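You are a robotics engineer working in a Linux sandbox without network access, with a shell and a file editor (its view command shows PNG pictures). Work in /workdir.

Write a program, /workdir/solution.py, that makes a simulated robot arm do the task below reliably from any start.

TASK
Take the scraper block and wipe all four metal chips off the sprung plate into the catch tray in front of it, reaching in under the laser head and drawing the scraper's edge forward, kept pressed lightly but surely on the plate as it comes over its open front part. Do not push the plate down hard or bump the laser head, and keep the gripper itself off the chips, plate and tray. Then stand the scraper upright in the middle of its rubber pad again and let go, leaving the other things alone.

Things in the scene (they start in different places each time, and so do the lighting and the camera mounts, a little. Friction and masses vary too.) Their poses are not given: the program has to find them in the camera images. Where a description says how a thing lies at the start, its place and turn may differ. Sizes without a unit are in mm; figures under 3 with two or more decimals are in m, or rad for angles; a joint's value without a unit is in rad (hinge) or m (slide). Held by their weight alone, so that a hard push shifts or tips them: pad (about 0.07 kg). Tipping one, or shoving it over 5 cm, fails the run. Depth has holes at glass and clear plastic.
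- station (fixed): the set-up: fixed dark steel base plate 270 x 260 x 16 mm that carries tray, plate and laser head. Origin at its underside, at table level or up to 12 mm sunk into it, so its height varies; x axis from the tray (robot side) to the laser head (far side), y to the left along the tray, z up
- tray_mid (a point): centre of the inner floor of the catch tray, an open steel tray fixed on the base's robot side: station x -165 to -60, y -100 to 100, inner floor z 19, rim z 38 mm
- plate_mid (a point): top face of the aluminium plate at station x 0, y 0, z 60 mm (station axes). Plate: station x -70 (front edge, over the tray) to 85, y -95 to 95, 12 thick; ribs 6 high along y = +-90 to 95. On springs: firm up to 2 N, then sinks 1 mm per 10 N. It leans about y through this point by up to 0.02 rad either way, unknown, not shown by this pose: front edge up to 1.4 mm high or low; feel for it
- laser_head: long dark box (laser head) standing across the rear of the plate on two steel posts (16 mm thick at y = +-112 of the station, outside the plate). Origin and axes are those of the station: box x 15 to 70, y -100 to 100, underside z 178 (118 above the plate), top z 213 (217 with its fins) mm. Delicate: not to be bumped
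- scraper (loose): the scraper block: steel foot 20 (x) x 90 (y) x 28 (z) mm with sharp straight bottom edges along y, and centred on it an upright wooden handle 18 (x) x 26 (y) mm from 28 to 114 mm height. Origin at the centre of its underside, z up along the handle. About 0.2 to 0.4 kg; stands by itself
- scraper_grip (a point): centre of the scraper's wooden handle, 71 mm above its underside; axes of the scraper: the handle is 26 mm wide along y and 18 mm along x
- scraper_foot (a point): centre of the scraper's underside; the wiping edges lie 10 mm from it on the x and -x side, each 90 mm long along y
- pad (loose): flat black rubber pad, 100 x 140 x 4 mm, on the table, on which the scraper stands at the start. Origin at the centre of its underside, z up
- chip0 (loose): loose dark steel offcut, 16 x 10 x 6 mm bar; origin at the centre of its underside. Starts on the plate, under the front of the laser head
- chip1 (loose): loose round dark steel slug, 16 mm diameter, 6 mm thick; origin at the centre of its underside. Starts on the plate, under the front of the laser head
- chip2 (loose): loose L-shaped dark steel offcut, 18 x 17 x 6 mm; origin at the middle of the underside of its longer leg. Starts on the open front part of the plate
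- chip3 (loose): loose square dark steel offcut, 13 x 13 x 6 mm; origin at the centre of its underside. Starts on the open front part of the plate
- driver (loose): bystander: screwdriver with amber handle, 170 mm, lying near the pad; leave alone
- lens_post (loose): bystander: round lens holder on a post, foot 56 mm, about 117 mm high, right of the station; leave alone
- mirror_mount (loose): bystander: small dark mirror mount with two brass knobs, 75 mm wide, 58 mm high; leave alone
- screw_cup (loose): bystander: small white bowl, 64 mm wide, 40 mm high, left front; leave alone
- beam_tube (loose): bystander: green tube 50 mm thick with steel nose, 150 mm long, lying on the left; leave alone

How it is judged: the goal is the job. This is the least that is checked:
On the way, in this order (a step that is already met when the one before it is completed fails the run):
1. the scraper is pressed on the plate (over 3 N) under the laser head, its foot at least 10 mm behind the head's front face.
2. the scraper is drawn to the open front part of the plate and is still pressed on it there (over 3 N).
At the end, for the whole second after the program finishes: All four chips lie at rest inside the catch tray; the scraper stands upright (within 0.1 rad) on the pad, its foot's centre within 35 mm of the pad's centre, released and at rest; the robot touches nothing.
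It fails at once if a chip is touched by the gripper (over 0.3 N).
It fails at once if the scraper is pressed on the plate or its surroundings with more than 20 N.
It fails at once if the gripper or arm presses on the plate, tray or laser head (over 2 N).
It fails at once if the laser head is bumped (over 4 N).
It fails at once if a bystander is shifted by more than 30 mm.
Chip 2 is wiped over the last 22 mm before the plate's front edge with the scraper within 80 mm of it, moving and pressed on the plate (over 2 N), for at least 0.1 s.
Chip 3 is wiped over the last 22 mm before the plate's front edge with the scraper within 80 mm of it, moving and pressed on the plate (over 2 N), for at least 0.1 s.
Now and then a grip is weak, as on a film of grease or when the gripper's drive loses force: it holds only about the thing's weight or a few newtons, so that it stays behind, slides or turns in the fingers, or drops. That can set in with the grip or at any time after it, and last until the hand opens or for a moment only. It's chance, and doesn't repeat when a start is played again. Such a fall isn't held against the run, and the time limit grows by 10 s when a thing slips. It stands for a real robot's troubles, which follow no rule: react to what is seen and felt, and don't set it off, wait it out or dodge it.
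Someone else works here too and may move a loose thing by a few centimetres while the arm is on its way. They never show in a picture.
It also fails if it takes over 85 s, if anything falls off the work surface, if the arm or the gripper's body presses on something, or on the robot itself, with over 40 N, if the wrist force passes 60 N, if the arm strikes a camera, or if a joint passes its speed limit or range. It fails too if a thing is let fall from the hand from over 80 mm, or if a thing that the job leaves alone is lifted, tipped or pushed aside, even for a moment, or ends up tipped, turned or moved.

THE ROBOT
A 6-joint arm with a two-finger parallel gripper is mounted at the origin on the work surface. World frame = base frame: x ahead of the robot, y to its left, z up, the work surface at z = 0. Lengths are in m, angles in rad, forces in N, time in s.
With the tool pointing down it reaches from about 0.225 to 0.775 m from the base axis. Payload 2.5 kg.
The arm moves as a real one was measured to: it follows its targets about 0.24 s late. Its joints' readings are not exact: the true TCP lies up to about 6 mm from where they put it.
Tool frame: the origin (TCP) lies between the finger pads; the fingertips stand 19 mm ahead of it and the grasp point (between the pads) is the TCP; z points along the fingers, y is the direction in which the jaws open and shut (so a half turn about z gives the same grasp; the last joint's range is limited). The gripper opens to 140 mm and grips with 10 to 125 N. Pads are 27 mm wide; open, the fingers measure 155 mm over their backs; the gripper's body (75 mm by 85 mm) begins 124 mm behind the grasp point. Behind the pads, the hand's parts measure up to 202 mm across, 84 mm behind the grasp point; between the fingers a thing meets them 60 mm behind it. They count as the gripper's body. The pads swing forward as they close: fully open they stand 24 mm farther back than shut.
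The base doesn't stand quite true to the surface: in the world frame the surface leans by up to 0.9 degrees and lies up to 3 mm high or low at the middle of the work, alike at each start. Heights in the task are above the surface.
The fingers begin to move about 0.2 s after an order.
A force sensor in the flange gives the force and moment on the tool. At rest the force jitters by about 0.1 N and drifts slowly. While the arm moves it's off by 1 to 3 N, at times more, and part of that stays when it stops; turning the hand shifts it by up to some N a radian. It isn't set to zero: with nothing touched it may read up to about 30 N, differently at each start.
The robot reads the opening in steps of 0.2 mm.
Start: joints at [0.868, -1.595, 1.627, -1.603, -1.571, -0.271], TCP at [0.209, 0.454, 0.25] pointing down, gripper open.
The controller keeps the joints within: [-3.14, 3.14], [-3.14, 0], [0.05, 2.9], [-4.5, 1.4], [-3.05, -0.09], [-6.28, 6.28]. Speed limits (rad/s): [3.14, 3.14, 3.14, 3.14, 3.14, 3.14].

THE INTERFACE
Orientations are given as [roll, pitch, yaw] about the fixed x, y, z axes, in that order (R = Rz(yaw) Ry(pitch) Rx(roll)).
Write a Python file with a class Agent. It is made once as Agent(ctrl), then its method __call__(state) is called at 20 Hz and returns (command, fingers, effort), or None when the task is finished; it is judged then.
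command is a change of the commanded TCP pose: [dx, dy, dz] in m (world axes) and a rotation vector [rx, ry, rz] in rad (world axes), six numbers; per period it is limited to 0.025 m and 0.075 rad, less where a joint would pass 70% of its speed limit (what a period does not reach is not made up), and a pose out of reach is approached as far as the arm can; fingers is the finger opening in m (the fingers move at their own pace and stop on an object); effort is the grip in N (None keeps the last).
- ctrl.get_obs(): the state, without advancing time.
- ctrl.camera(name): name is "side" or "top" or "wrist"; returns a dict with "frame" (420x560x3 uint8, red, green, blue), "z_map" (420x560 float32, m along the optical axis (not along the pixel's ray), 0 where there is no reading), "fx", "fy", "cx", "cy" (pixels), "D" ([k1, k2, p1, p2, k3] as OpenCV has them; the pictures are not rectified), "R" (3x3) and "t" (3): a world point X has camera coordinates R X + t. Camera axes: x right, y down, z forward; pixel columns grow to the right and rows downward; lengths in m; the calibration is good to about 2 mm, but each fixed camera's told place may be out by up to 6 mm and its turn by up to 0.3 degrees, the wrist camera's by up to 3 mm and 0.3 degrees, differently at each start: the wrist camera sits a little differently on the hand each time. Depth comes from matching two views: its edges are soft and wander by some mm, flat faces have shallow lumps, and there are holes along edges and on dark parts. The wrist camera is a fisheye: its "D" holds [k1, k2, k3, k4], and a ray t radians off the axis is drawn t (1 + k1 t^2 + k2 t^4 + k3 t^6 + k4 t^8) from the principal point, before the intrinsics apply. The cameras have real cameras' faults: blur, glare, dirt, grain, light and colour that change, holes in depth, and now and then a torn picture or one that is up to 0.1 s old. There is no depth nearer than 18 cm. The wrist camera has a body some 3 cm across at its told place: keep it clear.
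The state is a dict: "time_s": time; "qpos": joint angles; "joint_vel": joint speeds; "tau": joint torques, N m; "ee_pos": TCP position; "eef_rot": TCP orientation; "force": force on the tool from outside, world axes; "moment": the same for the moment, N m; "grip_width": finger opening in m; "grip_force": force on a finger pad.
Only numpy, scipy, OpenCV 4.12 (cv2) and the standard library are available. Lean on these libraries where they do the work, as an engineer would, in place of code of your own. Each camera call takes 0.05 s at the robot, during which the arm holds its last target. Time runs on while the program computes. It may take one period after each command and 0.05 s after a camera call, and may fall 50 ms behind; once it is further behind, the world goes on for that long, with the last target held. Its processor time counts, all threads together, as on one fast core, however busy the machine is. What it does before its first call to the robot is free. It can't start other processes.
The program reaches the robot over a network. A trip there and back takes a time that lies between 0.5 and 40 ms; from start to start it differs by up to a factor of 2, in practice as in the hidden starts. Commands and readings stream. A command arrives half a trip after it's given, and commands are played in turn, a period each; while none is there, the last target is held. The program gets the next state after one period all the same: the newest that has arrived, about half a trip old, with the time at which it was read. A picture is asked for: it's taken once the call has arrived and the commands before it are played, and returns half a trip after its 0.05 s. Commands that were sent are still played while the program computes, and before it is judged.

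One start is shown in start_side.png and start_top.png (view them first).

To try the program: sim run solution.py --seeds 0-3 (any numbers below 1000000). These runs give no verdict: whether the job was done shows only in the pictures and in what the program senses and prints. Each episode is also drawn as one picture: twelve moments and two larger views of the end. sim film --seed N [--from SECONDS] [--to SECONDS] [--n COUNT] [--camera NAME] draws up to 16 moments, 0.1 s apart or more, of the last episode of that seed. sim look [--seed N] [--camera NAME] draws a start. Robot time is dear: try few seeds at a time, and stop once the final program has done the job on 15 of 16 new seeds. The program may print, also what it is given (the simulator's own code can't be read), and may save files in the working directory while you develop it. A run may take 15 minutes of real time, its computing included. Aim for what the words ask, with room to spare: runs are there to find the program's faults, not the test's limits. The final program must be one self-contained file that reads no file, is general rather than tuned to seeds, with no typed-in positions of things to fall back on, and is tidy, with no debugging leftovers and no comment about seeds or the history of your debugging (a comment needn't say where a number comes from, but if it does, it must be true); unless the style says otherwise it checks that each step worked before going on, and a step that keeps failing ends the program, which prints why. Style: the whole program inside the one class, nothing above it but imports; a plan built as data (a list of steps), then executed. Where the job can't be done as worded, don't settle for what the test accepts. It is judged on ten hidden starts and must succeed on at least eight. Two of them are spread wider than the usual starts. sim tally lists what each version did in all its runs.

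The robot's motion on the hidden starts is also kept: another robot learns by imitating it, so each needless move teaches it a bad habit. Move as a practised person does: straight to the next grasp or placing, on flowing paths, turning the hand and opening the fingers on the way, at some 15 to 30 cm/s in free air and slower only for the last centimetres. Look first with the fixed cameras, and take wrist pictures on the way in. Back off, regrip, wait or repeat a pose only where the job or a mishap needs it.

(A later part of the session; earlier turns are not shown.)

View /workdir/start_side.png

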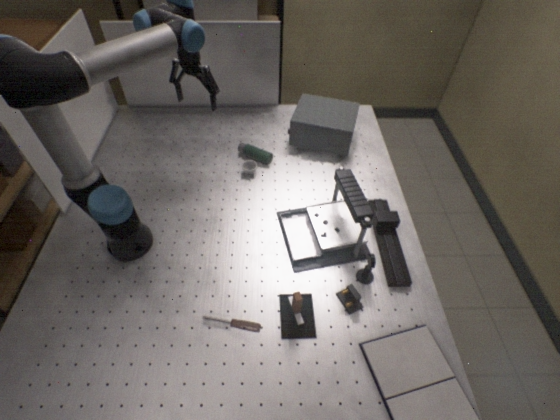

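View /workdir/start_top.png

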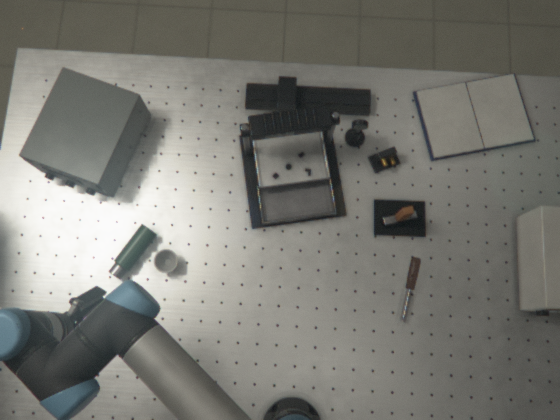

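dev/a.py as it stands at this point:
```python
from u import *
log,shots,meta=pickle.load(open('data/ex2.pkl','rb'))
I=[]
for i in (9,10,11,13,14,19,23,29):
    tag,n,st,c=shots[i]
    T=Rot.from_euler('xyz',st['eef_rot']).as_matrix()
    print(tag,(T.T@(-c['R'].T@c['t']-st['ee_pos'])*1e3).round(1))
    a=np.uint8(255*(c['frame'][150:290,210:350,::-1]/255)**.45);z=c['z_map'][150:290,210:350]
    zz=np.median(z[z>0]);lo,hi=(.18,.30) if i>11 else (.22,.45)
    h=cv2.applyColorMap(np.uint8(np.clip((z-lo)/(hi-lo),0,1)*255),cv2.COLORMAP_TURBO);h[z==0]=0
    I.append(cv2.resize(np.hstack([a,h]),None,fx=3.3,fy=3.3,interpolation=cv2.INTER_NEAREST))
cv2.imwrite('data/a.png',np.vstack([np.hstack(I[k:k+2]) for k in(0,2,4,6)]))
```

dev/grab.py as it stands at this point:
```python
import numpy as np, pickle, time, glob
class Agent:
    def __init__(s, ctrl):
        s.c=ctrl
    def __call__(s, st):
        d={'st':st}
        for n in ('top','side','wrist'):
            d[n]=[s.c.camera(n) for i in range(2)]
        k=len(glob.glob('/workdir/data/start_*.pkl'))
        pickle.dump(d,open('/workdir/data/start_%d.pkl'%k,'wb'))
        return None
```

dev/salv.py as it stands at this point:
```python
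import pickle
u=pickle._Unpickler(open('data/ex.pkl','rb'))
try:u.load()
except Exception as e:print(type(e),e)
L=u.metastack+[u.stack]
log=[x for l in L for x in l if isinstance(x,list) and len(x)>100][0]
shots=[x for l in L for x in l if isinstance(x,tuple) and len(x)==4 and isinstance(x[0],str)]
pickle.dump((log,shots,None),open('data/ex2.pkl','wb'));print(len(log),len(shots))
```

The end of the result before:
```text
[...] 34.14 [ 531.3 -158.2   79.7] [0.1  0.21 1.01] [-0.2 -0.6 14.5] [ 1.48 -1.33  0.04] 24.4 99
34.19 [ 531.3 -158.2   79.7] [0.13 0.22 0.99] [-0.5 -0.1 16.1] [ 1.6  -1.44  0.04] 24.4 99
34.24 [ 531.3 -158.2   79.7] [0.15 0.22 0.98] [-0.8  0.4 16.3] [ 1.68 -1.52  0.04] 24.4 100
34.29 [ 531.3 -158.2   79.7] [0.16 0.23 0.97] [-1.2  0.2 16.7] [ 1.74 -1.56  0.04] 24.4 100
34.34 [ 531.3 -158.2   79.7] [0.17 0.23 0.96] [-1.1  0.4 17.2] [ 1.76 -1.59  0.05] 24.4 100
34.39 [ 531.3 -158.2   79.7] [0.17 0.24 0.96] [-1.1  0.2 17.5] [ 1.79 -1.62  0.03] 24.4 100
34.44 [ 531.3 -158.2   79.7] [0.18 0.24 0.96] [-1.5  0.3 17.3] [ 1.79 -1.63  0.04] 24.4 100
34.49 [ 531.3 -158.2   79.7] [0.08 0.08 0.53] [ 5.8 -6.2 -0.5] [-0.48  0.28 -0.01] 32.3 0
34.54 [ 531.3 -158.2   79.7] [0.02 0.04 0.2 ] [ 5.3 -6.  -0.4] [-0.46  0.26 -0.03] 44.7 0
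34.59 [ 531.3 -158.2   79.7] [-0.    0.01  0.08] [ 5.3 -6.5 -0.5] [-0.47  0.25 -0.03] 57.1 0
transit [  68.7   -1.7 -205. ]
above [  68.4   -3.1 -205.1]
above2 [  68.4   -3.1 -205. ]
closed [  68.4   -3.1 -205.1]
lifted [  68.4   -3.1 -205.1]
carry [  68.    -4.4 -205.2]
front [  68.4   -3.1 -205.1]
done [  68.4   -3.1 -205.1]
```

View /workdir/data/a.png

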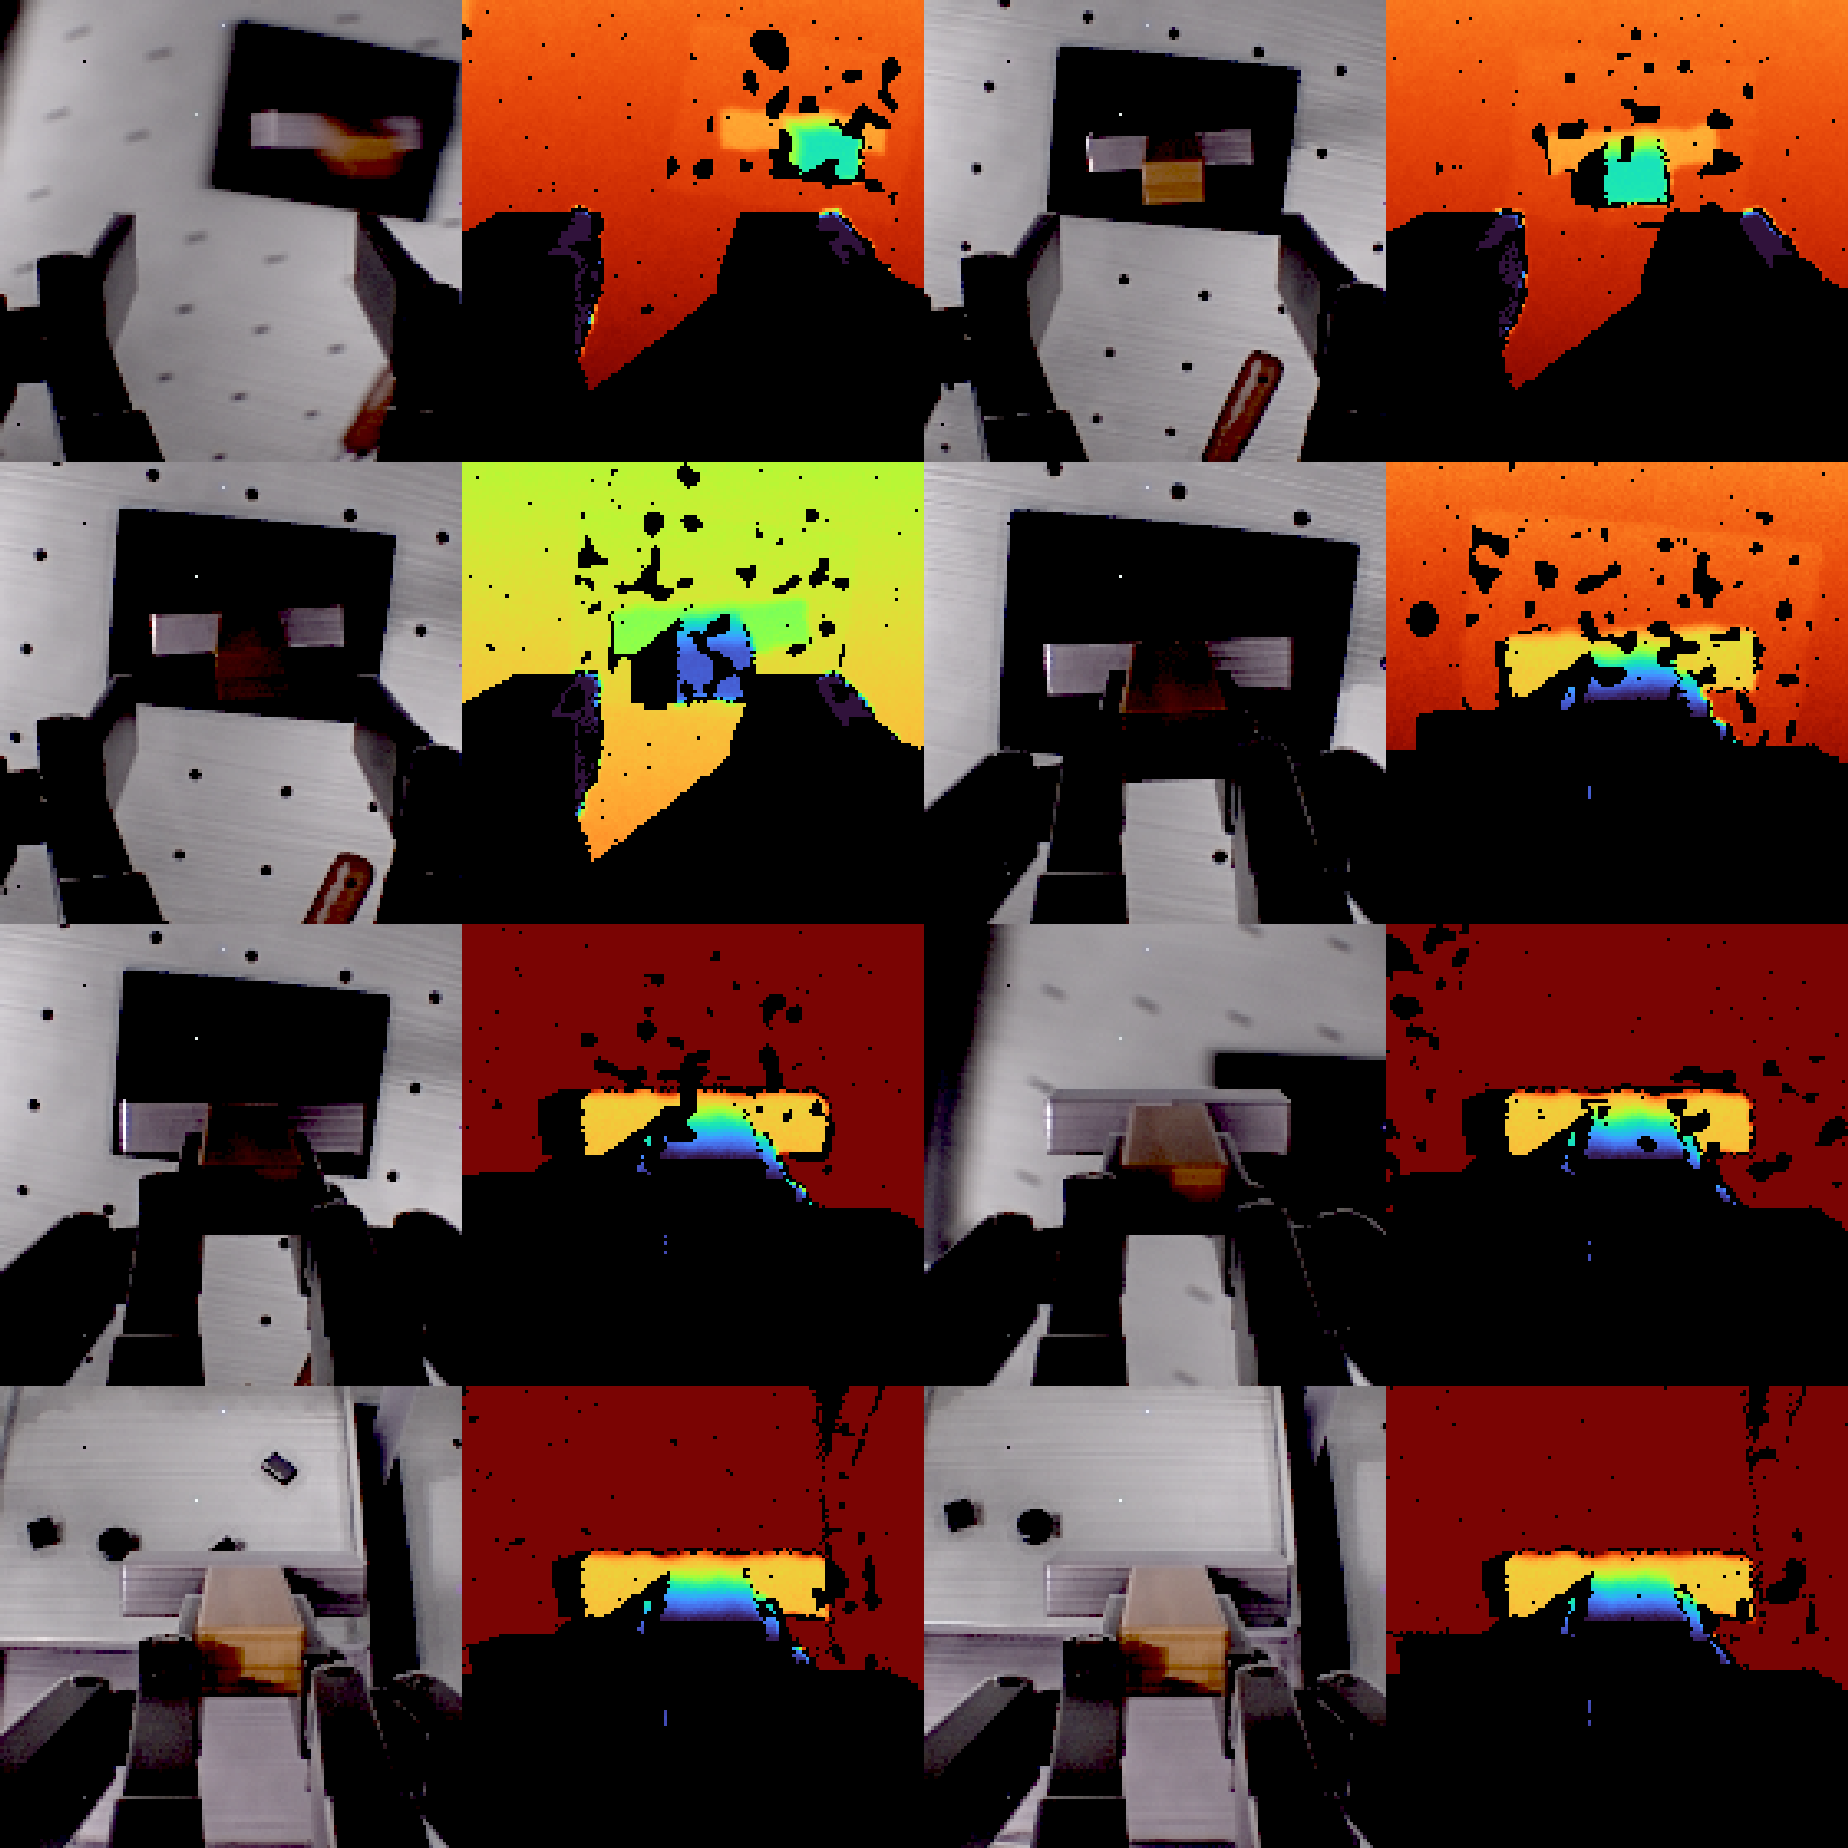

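```bash
cd /workdir; cat > dev/perc.txt <<'E'
    # ------------------------------------------------------------------ geometry

    @staticmethod
    def pose(xyz=(0, 0, 0), rotvec=(0, 0, 0)):
        pose = np.eye(4)
        pose[:3, :3] = Rotation.from_rotvec(rotvec).as_matrix()
        pose[:3, 3] = xyz
        return pose

    @staticmethod
    def place(pose, points):
        """Points given in the pose's frame, expressed in its parent frame."""
        return np.asarray(points) @ pose[:3, :3].T + pose[:3, 3]

    @staticmethod
    def local(pose, points):
        """Points given in the parent frame, expressed in the pose's frame."""
        return (np.asarray(points) - pose[:3, 3]) @ pose[:3, :3]

    @staticmethod
    def between(a, b):
        """Shift and rotation vector, in the parent's axes, that take pose a to pose b."""
        return b[:3, 3] - a[:3, 3], Rotation.from_matrix(b[:3, :3] @ a[:3, :3].T).as_rotvec()

    def apart(self, a, b):
        return tuple(np.linalg.norm(part) for part in self.between(a, b))

    def nudged(self, pose, shift, turn=(0, 0, 0)):
        moved = self.pose(pose[:3, 3] + shift, turn)
        moved[:3, :3] = moved[:3, :3] @ pose[:3, :3]
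        return moved

    def upright(self, xyz, yaw):
        """A pose at a world point, square to the table."""
        pose = self.table @ self.pose(rotvec=(0, 0, yaw))
        pose[:3, 3] = xyz
        return pose

    @staticmethod
    def yaw(pose):
        return np.arctan2(-pose[0, 1], pose[1, 1])

    @staticmethod
    def distance(boxes, points):
        """Signed distance from points to a union of boxes, and its gradient."""
        offset = points[None] - boxes.mean(1)[:, None]
        excess = abs(offset) - (boxes[:, 1] - boxes[:, 0])[:, None] / 2
        worst = np.maximum(np.maximum(excess[..., 0], excess[..., 1]), excess[..., 2])
        outside = np.maximum(excess, 0)
        signed = np.sqrt(np.einsum("bni,bni->bn", outside, outside)) + np.minimum(worst, 0)
        own = signed.argmin(0), np.arange(len(points))
        signed = signed[own]
        normal = np.where(signed[:, None] > 0, outside[own] / np.maximum(signed, 1e-9)[:, None],
                          excess[own] == worst[own][:, None])
        return signed, normal * np.sign(offset[own])

    @staticmethod
    def crossings(boxes, eye, points):
        """Which sight lines from eye to points pass through each box, and the middle of each passage."""
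        ray = points - eye
        ends = (boxes - eye)[:, :, None] / (ray + 1e-12)
        near, far = np.minimum(ends[:, 0], ends[:, 1]), np.maximum(ends[:, 0], ends[:, 1])
        enter = np.maximum(np.maximum(near[..., 0], near[..., 1]), near[..., 2])
        leave = np.minimum(np.minimum(far[..., 0], far[..., 1]), far[..., 2])
        box, line = np.nonzero((enter < leave) & (leave > 0) & (leave < 0.98))
        return line, eye + ray[line] * (enter + leave)[box, line, None] / 2

    # ------------------------------------------------------------------ pictures

    def shoot(self, name):
        """A picture, with its depth as a cloud of world points and the hand's pose when it was taken."""
        shot = dict(self.ctrl.camera(name), fisheye=name == "wrist")
        view = np.eye(4)
        view[:3, :3], view[:3, 3] = shot["R"].T, -shot["R"].T @ shot["t"]
        if name not in self.rays:
            matrix = np.array([[shot["fx"], 0, shot["cx"]], [0, shot["fy"], shot["cy"]], [0, 0, 1]])
            rows, cols = shot["z_map"].shape
            pixels = np.dstack(np.meshgrid(np.arange(cols), np.arange(rows))).reshape(-1, 1, 2).astype("f4")
            undistort = cv2.fisheye.undistortPoints if shot["fisheye"] else cv2.undistortPoints
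            flat = undistort(pixels, matrix, np.asarray(shot["D"])).reshape(rows, cols, 2)
            self.rays[name] = np.dstack([flat, np.ones((rows, cols), "f4")])
            if shot["fisheye"]:     # the first wrist picture is taken at rest
                self.hand_in_camera = np.linalg.inv(view) @ self.hand
        shot["eye"] = view[:3, 3]
        shot["valid"] = shot["z_map"] > 0
        shot["cloud"] = cv2.transform(self.rays[name] * shot["z_map"][..., None], view[:3])
        if shot["fisheye"]:
            shot["hand"] = view @ self.hand_in_camera
        return shot

    @staticmethod
    def project(shot, points):
        matrix = np.array([[shot["fx"], 0, shot["cx"]], [0, shot["fy"], shot["cy"]], [0, 0, 1]])
        seen = (points @ shot["R"].T + shot["t"]).reshape(-1, 1, 3)
        project = cv2.fisheye.projectPoints if shot["fisheye"] else cv2.projectPoints
        pixels = project(seen, np.zeros(3), np.zeros(3), matrix, np.asarray(shot["D"]))[0]
        return pixels.reshape(*points.shape[:-1], 2).astype("f4")

    def plan_view(self, shot, plane, xs, ys):
        """A picture redrawn on a grid in a plane: grey value, and height above the plane (nan: no depth)."""
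        knots = np.dstack(np.meshgrid(np.linspace(xs[0], xs[-1], 25), np.linspace(ys[0], ys[-1], 25), [0],
                                      indexing="ij"))
        index = np.meshgrid(np.linspace(0, 24, len(ys), dtype="f4"), np.linspace(0, 24, len(xs), dtype="f4"))
        pixels = cv2.remap(self.project(shot, self.place(plane, knots)), *index, cv2.INTER_LINEAR)
        grey = cv2.remap(shot["frame"], pixels, None, cv2.INTER_LINEAR).mean(2, dtype="f4")
        height = self.local(plane, cv2.remap(shot["cloud"], pixels, None, cv2.INTER_NEAREST))[..., 2]
        return grey, np.where(cv2.remap(shot["z_map"], pixels, None, cv2.INTER_NEAREST) > 0, height, np.nan)

    def points_near(self, shot, boxes, pose, margin, most):
        """Depth points from the part of a picture that shows a model, without those on the hand."""
        corners = list(product(*np.c_[boxes[:, 0].min(0) - margin, boxes.mean((0, 1)), boxes[:, 1].max(0) + margin]))
        pixels = self.project(shot, self.place(pose, corners))
        (left, top), (right, bottom) = np.clip([pixels.min(0), pixels.max(0)], 0, 1000).astype(int)
        window = np.s_[top:bottom, left:right]
        points = shot["cloud"][window][shot["valid"][window]]
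        points = points[self.random.permutation(len(points))[:most]].astype(float)
        if shot["fisheye"]:
            x, y, z = self.local(shot["hand"], points).T
            points = points[(abs(x) > 0.022) | (z > 0.025) | (abs(y) < self.state["grip_width"] / 2 - 0.002)]
        return points

    def fit(self, boxes, pose, eye, points, solid, free, gates):
        """Refine a box model's pose so that solid points lie on it and no sight line passes through it.

        free masks the six degrees of freedom, in the model's axes. Returns the pose, the number of points
        on the model and the number of sight lines that still pass well through it.
        """
        damping = np.where(free, [1, 1, 1, 1e-3, 1e-3, 1e-3], 1e9) * 0.5
        for gate in gates:
            here = self.local(pose, points)
            gap, normal = self.distance(boxes, here[solid])
            _, middle = self.crossings(boxes, self.local(pose, eye), here)
            depth, way_out = self.distance(boxes, middle)
            on = abs(gap) < gate
            at, error, normal = np.r_[here[solid][on], middle], np.r_[gap[on], depth], np.r_[normal[on], way_out]
            slope = np.c_[normal, np.cross(at, normal)]
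            weighted = slope.T / (1 + (3 * error / gate) ** 2)
            step = np.linalg.solve(weighted @ slope + np.diag(damping), weighted @ error)
            pose = pose @ self.pose(step[:3], step[3:])
        return pose, np.sum(abs(gap) < 0.003), np.sum(depth < -0.003)

    def plane_through(self, points, tolerances):
        """The pose, over the origin, of the nearly level plane on which most of the points lie."""
        design = np.c_[points[:, :2], np.ones(len(points))]
        plane = np.array([0, 0, np.median(points[:, 2])])
        for tolerance in tolerances:
            keep = abs(design @ plane - points[:, 2]) < tolerance
            plane = np.linalg.lstsq(design[keep], points[keep, 2], rcond=None)[0]
        return self.pose((0, 0, plane[2]), (plane[1], -plane[0], 0))

    @staticmethod
    def blobs(mask, least, most=np.inf):
        _, labels, stats, _ = cv2.connectedComponentsWithStats(mask.astype("u1"))
        return [labels == i for i, area in enumerate(stats[:, cv2.CC_STAT_AREA]) if i and least <= area <= most]

    # ------------------------------------------------------------------ finding things

    def see_table(self, shot):
        points = shot["cloud"][::5, ::5][shot["valid"][::5, ::5]]
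        points = points[(abs(points[:, 2]) < 0.03) & (np.hypot(*(points - shot["eye"])[:, :2].T) < 0.45)]
        if len(points) > 300:
            self.table = self.plane_through(points, (0.015, 0.008, 0.004, 0.004))

    def heights(self, shot):
        return np.where(shot["valid"], cv2.transform(shot["cloud"], np.linalg.inv(self.table)[2:3]), -1)

    def find_station(self, shot):
        """From above, the laser head is the one long narrow thing of its height."""
        height, found = self.heights(shot), []
        for blob in self.blobs((height > 0.185) & (height < 0.23), 400):
            top = shot["cloud"][blob]
            centre, size, angle = cv2.minAreaRect(top[:, :2] * 1000)
            yaw = np.radians((angle + 90 * (size[0] > size[1]) + 90) % 180 - 90)
            head = self.upright((centre[0] / 1000, centre[1] / 1000, np.median(top[:, 2])), yaw)
            found.append((abs(min(size) - 55) + abs(max(size) - 225) / 2, head))
        misfit, head = min(found, key=lambda item: item[0], default=(np.inf, None))
        if misfit > 60:
            raise self.Mishap("the laser head is not in view")
        station = head @ self.pose((-self.HEAD[:, 0].mean(), 0, -self.HEAD[1, 2]))
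        points = self.points_near(shot, self.STATION, station, 0.02, 8000)
        self.station, _, _ = self.fit(self.STATION, station, shot["eye"], points,
                                      self.local(station, points)[:, 2] > -0.015,
                                      (1, 1, 1, 0, 0, 1), np.geomspace(0.02, 0.006, 10))

    def see_station(self, shot):
        """Refine the station's pose, and the lean of its plate, with a wrist picture."""
        self.see_table(shot)
        start = self.upright(self.station[:3, 3], self.yaw(self.station))
        points = self.points_near(shot, self.STATION, start, 0.015, 3500)
        solid = self.local(start, points)[:, 2] > -0.015
        if self.held is not None:
            solid &= self.distance(self.SCRAPER, self.local(shot["hand"] @ self.held, points))[0] > 0.012
        station, on, through = self.fit(self.STATION, start, shot["eye"], points, solid,
                                        (1, 1, 1, 0, 0, 1), np.geomspace(0.018, 0.004, 8))
        here = self.local(station, points[solid])
        face = here[(abs(here - (0.005, 0, 0)) < (0.068, 0.082, 0.005)).all(1)]
        if len(face) < 150 or through > 0.08 * on or self.apart(start, station)[0] > 0.03:
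            return False
        self.station, self.face = station, self.plane_through(face, (0.004, 0.002, 0.0015))
        return True

    def see_chips(self, shot):
        """Update the chips' extents (x low, x high, y low, y high) wherever the picture shows the plate."""
        xs, ys = np.arange(-0.067, 0.08, 0.001), np.arange(-0.085, 0.0855, 0.001)
        plane = self.station @ self.face @ self.pose((0, 0, 0.004))
        grey, height = self.plan_view(shot, plane, xs, ys)
        grid = self.place(plane, np.dstack(np.meshgrid(xs[::3], ys[::3], [0], indexing="ij")))
        hidden = cv2.resize(self.hidden(shot, grid).astype("u1"), grey.shape[::-1], interpolation=cv2.INTER_NEAREST) > 0
        grey = cv2.GaussianBlur(np.where(hidden, 0, grey).astype("f4"), (0, 0), 1.2)
        shade = grey / (cv2.morphologyEx(grey, cv2.MORPH_CLOSE, np.ones((25, 25))) + 1)
        shown = cv2.erode((~hidden).astype("u1"), np.ones((5, 5))) > 0
        if shown.sum() < 1000:
            return
        if shot["fisheye"]:     # close up, depth tells a chip from a shadow
            mask = (height > -0.001) & (height < 0.012) | np.isnan(height) & (shade < 0.7)
        else:
            mask = shade < min(0.88, (np.median(shade[shown]) + np.percentile(shade[shown], 1)) / 2)
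        mask = cv2.morphologyEx((mask & shown).astype("u1"), cv2.MORPH_OPEN, np.ones((4, 4)))
        chips = [(xs[b.any(1)][0], xs[b.any(1)][-1], ys[b.any(0)][0], ys[b.any(0)][-1])
                 for b in self.blobs(mask, 40, 1200)]
        for chip in self.chips:
            if not shown[np.ix_((xs >= chip[0]) & (xs <= chip[1]), (ys >= chip[2]) & (ys <= chip[3]))].all():
                chips.append(chip)
        self.chips = chips

    def hidden(self, shot, grid):
        """Which world points lie behind the laser head or, for the wrist camera, the hand and its load."""
        points, pad = grid.reshape(-1, 3), np.array([[-0.003], [0.003]])
        screens = [(self.HEAD[None] + pad, self.station)]
        if shot["fisheye"]:
            screens.append((self.HAND_SCREEN, shot["hand"]))
            if self.held is not None:
                screens.append((self.SCRAPER + pad, shot["hand"] @ self.held))
        hidden = np.zeros(len(points), bool)
        for boxes, pose in screens:
            eye, here = self.local(pose, shot["eye"]), self.local(pose, points)
            hidden[self.crossings(boxes, eye, eye + 1.3 * (here - eye))[0]] = True
        return hidden.reshape(grid.shape[:-1])

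    def standing(self, shot, top):
        """A rough pose for a scraper standing under the given points of its handle's top."""
        centre = np.r_[np.median(top[:, :2], 0), np.percentile(top[:, 2], 75) - self.HANDLE[1, 2]]
        pose = self.upright(centre, 0)
        here = self.local(pose, self.points_near(shot, self.SCRAPER, pose, 0.045, 8000))
        reach = np.hypot(here[:, 0], here[:, 1])
        foot = here[(abs(here[:, 2] - 0.028) < 0.012) & (reach > 0.02) & (reach < 0.05)]
        twice = np.sum((foot[:, 1] - 1j * foot[:, 0]) ** 2)
        return self.upright(centre, np.angle(twice) / 2)

    def find_scraper(self, shot):
        """From above, the handle's top is the warmest coloured small thing of its height."""
        height, colour = self.heights(shot), shot["frame"].astype("f4")
        warmth = (colour[..., 0] - colour[..., 2]) / (colour.sum(2) + 30)
        in_reach = abs(np.hypot(shot["cloud"][..., 0], shot["cloud"][..., 1]) - 0.52) < 0.3
        tops = self.blobs((height > 0.085) & (height < 0.135) & in_reach, 15, 400)
        top = max(tops, key=lambda blob: warmth[blob].mean(), default=None)
        if top is None or warmth[top].mean() < np.median(warmth[abs(height) < 0.01]) + 0.05:
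            raise self.Mishap("the scraper is not in view")
        self.scraper = self.standing(shot, shot["cloud"][top])

    def fit_scraper(self, shot, pose, free, gates=(0.012, 0.009, 0.007, 0.005, 0.004, 0.004, 0.003)):
        """The scraper's pose near a guess, and a score that is near 1 if the picture bears it out."""
        points = self.points_near(shot, self.SCRAPER, pose, 0.008 + gates[0] / 2, 2500)
        solid = self.distance(self.FIXTURES, self.local(self.station, points))[0] > 0.004
        solid &= self.local(self.table, points)[:, 2] > 0.008
        pose, on, through = self.fit(self.SCRAPER, pose, shot["eye"], points, solid, free, gates)
        astray = np.sum(abs(self.distance(self.SCRAPER, self.local(pose, points[solid]))[0] - 0.009) < 0.005)
        return pose, on / (on + 2 * through + astray + 15)

    def see_scraper(self, shot):
        """Find the standing scraper, near where it was, in a wrist picture."""
        self.see_table(shot)
        was = self.scraper
        here = cv2.transform(shot["cloud"], np.linalg.inv(was)[:3])
        near = shot["valid"] & (abs(here[..., 2] - 0.112) < 0.016) & (np.hypot(here[..., 0], here[..., 1]) < 0.09)
        guesses = [was] + [self.standing(shot, shot["cloud"][top]) for top in self.blobs(near, 25)[:3]]
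        for guess in guesses:
            pose, score = self.fit_scraper(shot, self.upright(guess[:3, 3], self.yaw(guess)), (1, 1, 1, 0, 0, 1))
            if score > 0.7:
                self.scraper = pose @ self.pose(rotvec=(0, 0, np.pi * (pose[:3, 0] @ was[:3, 0] < 0)))
                return True
        return False

    def see_held(self, shot):
        """The scraper's pose in the hand, or None if the picture doesn't show it there."""
        free = (1, 1, 1, 0, 1, 0)
        pose, score = self.fit_scraper(shot, shot["hand"] @ self.held, free, (0.008, 0.006, 0.004, 0.003, 0.003))
        if score < 0.75:
            fits = [self.fit_scraper(shot, shot["hand"] @ self.pose((0, 0, slid), (0, swung, 0)) @ self.held,
                                     free, np.geomspace(0.025, 0.003, 9))
                    for slid, swung in ((0, 0), (0.03, 0), (0.01, 0.45), (0.01, -0.45))]
            pose, score = max(fits, key=lambda item: item[1])
        return np.linalg.inv(shot["hand"]) @ pose if score > 0.55 else None

    def see_pad(self, shot, near, yaws):
        """Find the pad near a world point by the steps from bright to dark at its four sides."""
        cell = 0.0025
        axis = np.arange(-60, 61) * cell
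        plane = self.table @ self.pose((*self.local(self.table, near)[:2], self.PAD[2]))
        grey, height = self.plan_view(shot, plane, axis, axis)
        grid = self.place(plane, np.dstack(np.meshgrid(axis[::3], axis[::3], [0], indexing="ij")))
        hidden = cv2.resize(self.hidden(shot, grid).astype("u1"), grey.shape, interpolation=cv2.INTER_NEAREST) > 0
        level = np.where(hidden | (height > 0.015), np.nan, np.log(grey + 10)).astype("f4")
        a, b = np.round(self.PAD[:2] / 2 / cell).astype(int)
        found = []
        for yaw in yaws:
            turn = cv2.getRotationMatrix2D((60, 60), -np.degrees(yaw), 1)
            turned = cv2.warpAffine(level, turn, level.shape, borderValue=np.nan)
            score = 0
            for along, half, span in ((0, a, (2 * b - 3, 1)), (1, b, (1, 2 * a - 3))):
                step = np.nan_to_num(np.roll(turned, -1, along) - np.roll(turned, 1, along))
                step = cv2.blur(np.tanh(1.5 * step), span)
                score = score + np.roll(step, -half, along) - np.roll(step, half, along)
            score = score[30:91, 30:91]
            row, col = np.unravel_index(score.argmax(), score.shape)
            found.append((score.max(), yaw, (axis[30 + row], axis[30 + col], 0)))
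        score, yaw, centre = max(found)
        if score > 1.3:
            self.pad = plane @ self.pose(rotvec=(0, 0, yaw)) @ self.pose(centre)
        return score > 1.3
E
cat > dev/head.txt <<'E'
from collections import Counter, deque
from itertools import product

import cv2
import numpy as np
from scipy.spatial.transform import Rotation


class Agent:
    """Wipes the chips off the sprung plate with the scraper, then stands the scraper back on its pad.

    The job is a list of steps. Each is a generator that yields one hand pose per period, checks its own
    result and raises Mishap if it failed; the rest of the list is then planned anew.
    Poses are 4 x 4 matrices, boxes are (low corner, high corner), and units are m, rad, N and s.
    """

    class Mishap(Exception):
        """A step did not have its intended result."""

    # The scraper, in its own frame.
    FOOT = np.array([[-10, -45, 0], [10, 45, 28]]) / 1000
    HANDLE = np.array([[-9, -13, 20], [9, 13, 114]]) / 1000
    SCRAPER = np.array([FOOT, HANDLE])
    PAD = np.array([0.1, 0.14, 0.004])

    # The station, with its origin raised to the middle of the plate's top face.
    PLATE = np.array([[-70, -95, -12], [85, 95, 0]]) / 1000
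    HEAD = np.array([[15, -100, 118], [70, 100, 154]]) / 1000
    RIBS = np.array([[[-70, 90, -12], [85, 95, 6]], [[-70, -95, -12], [85, -90, 6]]]) / 1000
    POSTS = np.array([[[34, 104, -44], [51, 120, 154]], [[34, -120, -44], [51, -104, 154]]]) / 1000
    TRAY = np.array([[[-172, -130, -60], [100, 130, -41]], [[-168, -103, -44], [-165, 103, -22]],
                     [[-168, 100, -44], [-57, 103, -22]], [[-168, -103, -44], [-57, -100, -22]]]) / 1000
    STATION = np.array([PLATE, HEAD, *RIBS])
    FIXTURES = np.array([*STATION, *POSTS, *TRAY])

    # The hand, in the tool frame: pads, links and body; and what it hides from its own camera.
    HAND = np.array([[[-14, -30, -46], [14, 30, 19]], [[-20, -75, -124], [20, 75, -46]],
                     [[-43, -43, -225], [43, 43, -124]]]) / 1000
    HAND_SCREEN = np.array([[[-60, -50, -46], [17, 50, 22]], [[-60, -100, -124], [22, 100, -46]]]) / 1000

E
cat > dev/t.py <<'E'
import pickle,time,sys
exec(open('dev/head.txt').read()+open('dev/perc.txt').read())
class C:
    def camera(s,n):return s.c
def mk():
    a=Agent();a.ctrl=C();a.rays={};a.random=np.random.default_rng(0);a.held=None;a.chips=[];a.face=np.eye(4);return a
def sh(a,n,c,st):
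    a.state=st;a.hand=a.pose(st['ee_pos'],Rotation.from_euler('xyz',st['eef_rot']).as_rotvec());a.ctrl.c=c;return a.shoot(n)
f=lambda T:'None' if T is None else str((T[:3,3]*1e3).round(1))+str(Rotation.from_matrix(T[:3,:3]).as_rotvec().round(3))
np.set_printoptions(suppress=True,linewidth=200)
def start(a,c,st):
    t=time.time();s=sh(a,'top',c,st);a.see_table(s);a.find_station(s);a.find_scraper(s);a.see_chips(s);ok=a.see_pad(s,a.scraper[:3,3],np.radians(np.arange(-90,90,5)))
    print('st',f(a.station),'sc',f(a.scraper),'pad',ok and f(a.pad),'%.2f'%(time.time()-t));print('  ',(np.array(a.chips)*1e3).round().astype(int).tolist())
if __name__=='__main__':
  cv2.setNumThreads(1)
  for k in range(8):
    d=pickle.load(open('data/start_%d.pkl'%k,'rb'));a=mk();start(a,d['top'][0],d['st'])
  log,shots,_=pickle.load(open('data/ex2.pkl','rb'))
  a=mk();start(a,shots[0][3],shots[0][2]);sh(a,'wrist',shots[10][3],shots[10][2])
  for tag,n,st,c in shots:
    if n!='wrist':continue
    s=sh(a,n,c,st);t=time.time();print(tag,st['ee_pos'].round(3))
    if tag=='closed':a.held=np.linalg.inv(s['hand'])@a.scraper
    if a.held is None:print('   sc',a.see_scraper(s),f(a.scraper),'%.3f'%(time.time()-t))
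    else:
        h=a.see_held(s);a.held=h if h is not None else a.held;print('   held',f(h@a.pose(rotvec=(np.pi,0,0))),'%.3f'%(time.time()-t))
    t=time.time();ok=a.see_station(s);print('   st',ok,f(a.station),f(a.face),'%.3f'%(time.time()-t))
    if ok:t=time.time();a.see_chips(s);print('  ',(np.array(a.chips)*1e3).round().astype(int).tolist(),'%.3f'%(time.time()-t))
    t=time.time();print('   pad',a.see_pad(s,a.pad[:3,3],a.yaw(a.pad)+np.radians(np.arange(-30,31,5))),f(a.pad),'%.3f'%(time.time()-t))
E
OMP_NUM_THREADS=1 OPENBLAS_NUM_THREADS=1 python dev/t.py
```

```text
st [599.  131.3  49.7][-0.007  0.006 -0.153] sc [ 461.5 -296.4    3.1][-0.007  0.005 -0.223] pad [ 460.4 -301.9    9.9][-0.005  0.007  0.262] 0.12
   [[-67, 41, 81, 85], [-54, -40, -67, -46], [-44, -30, 36, 50], [13, 28, -72, -53], [13, 29, 30, 47]]
st [589.3  83.9  60.1][-0.007  0.002 -0.122] sc [ 427.9 -170.5    3.4][-0.007  0.001 -0.205] pad [ 434.5 -181.    10.2][-0.007  0.002 -0.087] 0.11
   [[-48, -34, 31, 48], [-36, -19, -45, -25], [6, 20, -39, -24], [14, 30, 41, 54]]
st [665.1 116.1  48.8][-0.011  0.005 -0.153] sc [ 468.3 -243.8    1.2][-0.009  0.008  0.409] pad [ 478.3 -242.9    9.1][-0.01   0.007  0.087] 0.11
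   [[-50, -37, 8, 20], [-42, -21, -58, -44], [-12, 6, -23, -10], [12, 27, 50, 71]]
st [625.6 174.1  52.7][-0.006  0.007 -0.136] sc [ 526.8 -165.4   -5.9][-0.004  0.009  0.598] pad [ 521.7 -167.4    2. ][-0.006  0.007 -0.087] 0.10
   [[-46, -31, 19, 33], [-33, -16, -31, -14], [7, 22, -35, -20], [15, 32, 49, 66]]
st [616.6 175.8  59.2][-0.005  0.007  0.015] sc [ 531.5 -158.     2.1][-0.004  0.008  0.287] pad [ 534.2 -160.3    6.6][-0.005  0.008  0.087] 0.10
   [[-43, -22, -36, -22], [-32, -16, 11, 28], [-25, -11, 50, 63], [10, 24, -65, -52]]
st [646.5  85.5  53.5][-0.006  0.007  0.145] sc [ 427.4 -160.9   -1.6][-0.007  0.006  0.042] pad [ 414.9 -170.8    6.8][-0.007  0.006  0.   ] 0.11
   [[-47, -29, -56, -38], [-40, -25, 39, 53], [2, 13, -29, -14], [4, 20, 45, 61]]
st [655.4 246.7  45.2][-0.002  0.009  0.173] sc [ 558.7 -298.2  -15.7][-0.004  0.008 -0.322] pad [ 556.3 -293.2   -5.5][-0.003  0.009  0.   ] 0.10
   [[-61, -46, 21, 35], [-46, -31, -60, -39], [-31, -14, -13, 4], [12, 27, -34, -19]]
st [531.4 -26.7  42.7][-0.009  0.009  0.218] sc [ 418.9 -367.1   -3.7][-0.01   0.008 -0.086] pad [ 427.3 -357.7    3.8][-0.01   0.008 -0.087] 0.08
   [[-48, -31, -61, -45], [-32, -19, 37, 49], [-15, 1, -20, -7], [9, 26, 50, 66]]
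st [616.6 175.8  59.2][-0.005  0.007  0.015] sc [ 531.5 -158.     2.1][-0.004  0.008  0.287] pad [ 534.2 -160.3    6.6][-0.005  0.008  0.087] 0.07
   [[-43, -22, -36, -22], [-32, -16, 11, 28], [-25, -11, 50, 63], [10, 24, -65, -52]]
transit [0.211 0.451 0.25 ]
   sc False [ 531.5 -158.     2.1][-0.004  0.008  0.287] 0.009
   st True [620.  181.5  61.6][-0.003 -0.001  0.007] [0.  0.  0.1][ 0.002 -0.012  0.   ] 0.010
   [[-67, -56, 22, 36], [-50, -20, -30, -3], [-44, -37, -27, -22], [-29, -18, 20, 30], [-26, -11, 57, 69], [-25, 9, -85, -76], [16, 24, -63, -48], [19, 30, -85, -78], [50, 80, 69, 85], [68, 80, 2, 22], [69, 80, 42, 53], [75, 80, 25, 38]] 0.003
   pad False [ 534.2 -160.3    6.6][-0.005  0.008  0.087] 0.006
transit [0.229 0.417 0.248]
   sc False [ 531.5 -158.     2.1][-0.004  0.008  0.287] 0.011
   st True [620.1 181.3  61.6][-0.005 -0.001  0.019] [0.  0.  0.4][-0.002 -0.015  0.   ] 0.010
   [[-40, -21, -29, -19], [-30, -12, 17, 41], [-25, -10, 54, 76], [3, 29, -62, -39], [11, 24, -85, -77], [48, 80, 52, 82], [56, 66, -44, -37], [63, 80, -34, 9]] 0.003
   pad False [ 534.2 -160.3    6.6][-0.005  0.008  0.087] 0.006
transit [0.265 0.35  0.243]
   sc True [ 545.6 -152.5    7.9][-0.006 -0.     0.292] 0.012
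   st True [620.4 180.4  61.7][-0.006 -0.001  0.024] [0.  0.  0.1][ 0.001 -0.011  0.   ] 0.010
   [[-40, -15, -40, -18], [-31, -10, 10, 31], [-26, -6, 54, 66], [-21, -12, 67, 76], [10, 30, -65, -45], [52, 80, -85, -54]] 0.003
   pad False [ 534.2 -160.3    6.6][-0.005  0.008  0.087] 0.006
transit [0.313 0.261 0.237]
   sc True [ 545.5 -154.6    8.1][-0.008 -0.     0.214] 0.008
   st True [619.7 178.4  61.6][-0.008 -0.001  0.02 ] [0.  0.  0.2][ 0.    -0.016  0.   ] 0.010
   [[-42, -20, -31, -12], [-31, -14, 12, 32], [-22, -8, 49, 69], [13, 27, -61, -42], [53, 70, 74, 85]] 0.003
   pad False [ 534.2 -160.3    6.6][-0.005  0.008  0.087] 0.006
transit [0.367 0.159 0.23 ]
   sc True [ 546.3 -157.6    8.7][-0.011  0.001  0.275] 0.010
   st True [619.2 177.3  60.7][-0.011 -0.001  0.02 ] [0.  0.  0.2][ 0.002 -0.017  0.   ] 0.010
   [[-38, -18, -33, -20], [-30, -12, 13, 29], [-23, -9, 55, 68], [14, 28, -64, -48], [35, 69, 78, 85], [74, 80, -12, 36]] 0.003
   pad False [ 534.2 -160.3    6.6][-0.005  0.008  0.087] 0.005
transit [0.421 0.057 0.223]
   sc True [ 545.2 -159.2    8.2][-0.013  0.002  0.304] 0.009
   st True [618.5 174.3  59.6][-0.013  0.001  0.023] [0. 0. 0.][ 0.   -0.01  0.  ] 0.010
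   [[-38, -20, -31, -19], [-29, -11, 9, 30], [-22, -9, 57, 67], [13, 27, -63, -46], [74, 80, -12, 36]] 0.002
   pad True [ 546.9 -161.6    8.9][-0.013  0.001  0.087] 0.005
transit [ 0.47  -0.037  0.216]
   sc True [ 544.1 -160.5    7.7][-0.014  0.003  0.274] 0.009
   st True [617.9 173.5  58.6][-0.015  0.002  0.022] [ 0.  0. -0.][-0.    -0.013  0.   ] 0.011
   [[-39, -20, -32, -17], [-29, -14, 16, 32], [-22, -10, 53, 69], [14, 28, -61, -47], [74, 80, -81, -66], [74, 80, -12, 36]] 0.002
   pad True [ 546.9 -161.6    8.4][-0.015  0.002  0.087] 0.005
transit [ 0.507 -0.109  0.211]
   sc True [ 543.4 -161.7    7.1][-0.015  0.004  0.266] 0.009
   st True [617.7 172.9  57.7][-0.015  0.002  0.021] [0.  0.  0.1][ 0.001 -0.015  0.   ] 0.010
   [[-39, -21, -32, -18], [-29, -14, 13, 30], [-23, -8, 55, 65], [12, 28, -67, -47], [74, 80, -12, 36]] 0.003
   pad True [ 544.4 -161.9    7.8][-0.015  0.003  0.087] 0.006
above [ 0.532 -0.157  0.208]
   sc True [ 543.2 -161.7    6.9][-0.015  0.005  0.26 ] 0.010
   st True [617.7 172.3  57.2][-0.015  0.003  0.023] [0.  0.  0.1][ 0.002 -0.014  0.   ] 0.010
   [[-40, -21, -35, -16], [-27, -15, 14, 33], [-22, -10, 52, 69], [12, 28, -62, -45], [64, 71, -9, -3], [74, 80, -12, 36]] 0.003
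   pad True [ 544.4 -161.9    7.5][-0.015  0.003  0.087] 0.006
above2 [ 0.532 -0.158  0.153]
   sc True [ 543.3 -162.3    6.7][-0.015  0.005  0.265] 0.015
   st True [618.3 172.5  57. ][-0.015  0.003  0.016] [0. 0. 0.][ 0.    -0.016  0.   ] 0.011
   [[-39, -19, -32, -15], [-31, -15, 20, 33], [-22, -12, 54, 69], [12, 26, -66, -47], [65, 80, -9, 27], [74, 80, -12, 36]] 0.003
   pad True [ 544.4 -161.9    7.2][-0.015  0.003  0.087] 0.007
at [ 0.531 -0.158  0.078]
   sc True [ 543.  -161.6    6.6][-0.015  0.005  0.264] 0.012
   st True [618.6 173.1  56.6][-0.015  0.003  0.028] [0.  0.  0.1][-0.001 -0.016  0.   ] 0.011
   [[-42, -22, -33, -14], [-32, -15, 12, 35], [-25, -9, 50, 74], [11, 26, -64, -46], [40, 46, -85, -78], [72, 80, 3, 37]] 0.003
   pad True [ 544.4 -161.9    6.9][-0.015  0.004  0.087] 0.006
closed [ 0.532 -0.159  0.078]
   held [11.6  3.2 71.7][-0.008  0.001 -0.055] 0.004
   st True [617.4 172.9  56.8][-0.015  0.003  0.023] [ 0.  0. -0.][-0.001 -0.016  0.   ] 0.011
   [[-40, -20, -33, -12], [-30, -14, 16, 34], [-24, -9, 53, 69], [12, 27, -62, -46], [70, 80, 79, 85], [72, 80, -6, 35]] 0.003
   pad True [ 544.4 -161.9    6.8][-0.015  0.004  0.087] 0.006
lifted [ 0.532 -0.158  0.167]
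   held [10.7  2.7 73.9][-0.008 -0.011 -0.055] 0.005
   st True [618.7 172.8  57.1][-0.015  0.002  0.007] [0.  0.  0.1][ 0.    -0.014  0.   ] 0.011
   [[-41, -19, -35, -16], [-30, -15, 14, 36], [-25, -12, 52, 66], [12, 25, -65, -44], [55, 63, -55, -45], [59, 80, -12, 18], [70, 80, 79, 85], [72, 80, -6, 35]] 0.003
   pad True [ 544.4 -161.9    7.3][-0.015  0.003  0.087] 0.007
carry [ 0.532 -0.154  0.167]
   held [10.6  1.9 73.9][-0.008 -0.015 -0.055] 0.005
   st True [617.6 172.5  57.2][-0.015  0.002  0.014] [ 0.   0.  -0.1][ 0.    -0.014  0.   ] 0.011
   [[-40, -20, -34, -18], [-31, -12, 15, 37], [-24, -11, 53, 68], [14, 27, -67, -46], [62, 80, -12, 15], [59, 80, -12, 18], [70, 80, 79, 85], [72, 80, -6, 35]] 0.003
   pad True [ 544.4 -161.9    7.3][-0.015  0.003  0.087] 0.006
carry [ 0.53  -0.124  0.166]
   held [10.4  2.8 73.9][-0.008 -0.017 -0.055] 0.005
   st True [618.4 173.6  57.6][-0.015  0.003  0.02 ] [0. 0. 0.][-0.    -0.012  0.   ] 0.011
   [[-41, -19, -34, -16], [-28, -15, 15, 31], [-23, -8, 52, 72], [12, 27, -64, -49], [70, 80, -27, -3], [62, 80, -12, 15], [59, 80, -12, 18], [70, 80, 79, 85], [72, 80, -6, 35]] 0.003
   pad True [ 544.4 -161.9    7.7][-0.015  0.003  0.088] 0.006
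carry [ 0.526 -0.068  0.164]
   held [10.4  1.3 73.9][-0.008 -0.016 -0.055] 0.004
   st True [618.  172.9  58.3][-0.015  0.003  0.018] [0. 0. 0.][-0.001 -0.014  0.   ] 0.011
   [[-39, -20, -32, -18], [-28, -13, 16, 33], [-20, -8, 54, 67], [13, 26, -65, -48], [70, 80, -27, -3], [62, 80, -12, 15], [59, 80, -12, 18], [70, 80, 79, 85], [72, 80, -6, 35]] 0.003
   pad True [ 544.2 -159.4    8.6][-0.015  0.003  0.088] 0.006
carry [0.522 0.    0.162]
   held [10.   1.2 73.9][-0.008 -0.021 -0.055] 0.004
   st True [618.  173.3  59.1][-0.015  0.002  0.021] [0.  0.  0.3][ 0.    -0.015  0.   ] 0.012
   [[-40, -20, -31, -19], [-28, -14, 16, 32], [-21, -9, 51, 69], [12, 28, -62, -47], [76, 80, -80, -69], [70, 80, -27, -3], [62, 80, -12, 15], [59, 80, -12, 18], [70, 80, 79, 85], [72, 80, -6, 35]] 0.003
   pad True [ 544.2 -159.4    9.4][-0.015  0.002  0.088] 0.006
carry [0.518 0.066 0.159]
   held [10.2  0.5 73.9][-0.008 -0.019 -0.055] 0.004
   st True [618.1 173.4  60.3][-0.015  0.001  0.024] [0.  0.  0.1][-0.    -0.014  0.   ] 0.013
   [[-39, -19, -34, -18], [-28, -14, 13, 30], [-22, -7, 54, 66], [13, 30, -61, -46]] 0.003
   pad True [ 544.2 -159.3   10.6][-0.015  0.002  0.088] 0.006
carry [0.514 0.116 0.158]
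   held [10.2  1.1 74. ][-0.008 -0.017 -0.055] 0.005
   st True [618.4 173.6  61.1][-0.014 -0.     0.018] [0.  0.  0.2][-0.002 -0.015  0.   ] 0.013
   [[-28, -14, 14, 30], [-22, -8, 54, 67], [12, 29, -63, -48], [-39, -19, -34, -18]] 0.003
   pad True [ 544.2 -159.3   11. ][-0.014  0.     0.088] 0.006
front [0.513 0.136 0.157]
   held [10.   0.6 73.8][-0.008 -0.02  -0.055] 0.005
   st True [618.2 173.2  61.7][-0.014  0.     0.022] [0.  0.  0.1][-0.    -0.017  0.   ] 0.013
   [[-22, -13, 17, 32], [-21, -6, 52, 68], [15, 29, -61, -47], [-28, -14, 14, 30], [-39, -19, -34, -18]] 0.003
   pad True [ 544.2 -159.3   11.3][-0.014  0.001  0.088] 0.006
in [0.622 0.14  0.139]
   held [10.3  2.1 73.9][-0.008 -0.017 -0.055] 0.005
   st False [618.2 173.2  61.7][-0.014  0.     0.022] [0.  0.  0.1][-0.    -0.017  0.   ] 0.009
   pad True [ 546.6 -159.1   10.8][-0.014  0.001  0.088] 0.006
done [0.511 0.136 0.142]
   held [10.1  2.6 73.8][-0.008 -0.021 -0.055] 0.005
   st True [618.4 174.2  61.6][-0.014  0.     0.02 ] [0.  0.  0.1][ 0.001 -0.013  0.   ] 0.013
   [[-29, -13, 16, 31], [-22, -7, 55, 66], [-39, -19, -34, -18]] 0.003
   pad True [ 544.2 -159.3   11.2][-0.014  0.001  0.088] 0.006
left [0.51  0.204 0.152]
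   held [10.   2.7 73.7][-0.009 -0.023 -0.055] 0.005
   st True [618.6 174.8  62.2][-0.012 -0.001  0.019] [0.  0.  0.3][ 0.001 -0.013  0.   ] 0.011
   [[-67, -59, -67, -54], [-22, -14, 18, 31], [-22, -9, 55, 66], [-29, -13, 16, 31], [-39, -19, -34, -18]] 0.003
   pad True [ 543.9 -156.8   11.3][-0.012 -0.     0.088] 0.006
back [0.51  0.2   0.152]
   held [10.4  2.1 73.9][-0.008 -0.017 -0.055] 0.005
   st True [618.7 174.9  62.1][-0.012 -0.001  0.02 ] [0.  0.  0.3][ 0.001 -0.013  0.   ] 0.013
   [[-67, -60, -67, -60], [-22, -13, 16, 30], [-21, -6, 54, 65], [-67, -59, -67, -54], [-29, -13, 16, 31], [-39, -19, -34, -18]] 0.003
   pad True [ 543.9 -156.8   11.3][-0.012 -0.     0.088] 0.006
back [0.513 0.164 0.153]
   held [10.3  2.5 73.9][-0.008 -0.018 -0.055] 0.005
   st True [618.8 174.2  61.5][-0.013 -0.     0.019] [0.  0.  0.2][ 0.001 -0.014  0.   ] 0.013
   [[-29, -13, 16, 30], [-23, -7, 54, 67], [-67, -60, -67, -60], [-67, -59, -67, -54], [-39, -19, -34, -18]] 0.003
   pad True [ 544.2 -159.3   11.1][-0.013  0.     0.088] 0.006
back [0.518 0.094 0.156]
   held [10.1  2.5 73.9][-0.008 -0.02  -0.055] 0.004
   st True [618.5 172.2  60.4][-0.014  0.001  0.022] [0.  0.  0.3][ 0.    -0.015  0.   ] 0.012
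   [[-29, -14, 19, 33], [-23, -8, 55, 69], [-67, -60, -67, -60], [-67, -59, -67, -54]] 0.003
   pad True [ 544.4 -161.8   10.5][-0.014  0.001  0.088] 0.006
back [0.523 0.01  0.16 ]
   held [10.1  3.2 74. ][-0.008 -0.021 -0.055] 0.005
   st True [618.  173.7  59.3][-0.015  0.002  0.024] [ 0.   0.  -0.1][-0.001 -0.015  0.   ] 0.012
   [[-67, -61, -67, -50], [-67, -61, -36, -16], [-28, -14, 15, 32], [-21, -8, 52, 67]] 0.003
   pad True [ 544.2 -159.4    9.4][-0.015  0.002  0.088] 0.006
back [ 0.527 -0.071  0.164]
   held [10.3  2.9 73.8][-0.008 -0.017 -0.055] 0.004
   st True [618.7 173.4  58.1][-0.015  0.002  0.018] [ 0.  0. -0.][ 0.002 -0.016  0.   ] 0.011
   [[-67, -62, -67, -53], [-67, -62, -35, -19], [-30, -15, 14, 33], [-22, -10, 51, 67]] 0.003
   pad True [ 544.2 -159.4    8.3][-0.015  0.003  0.088] 0.006
```

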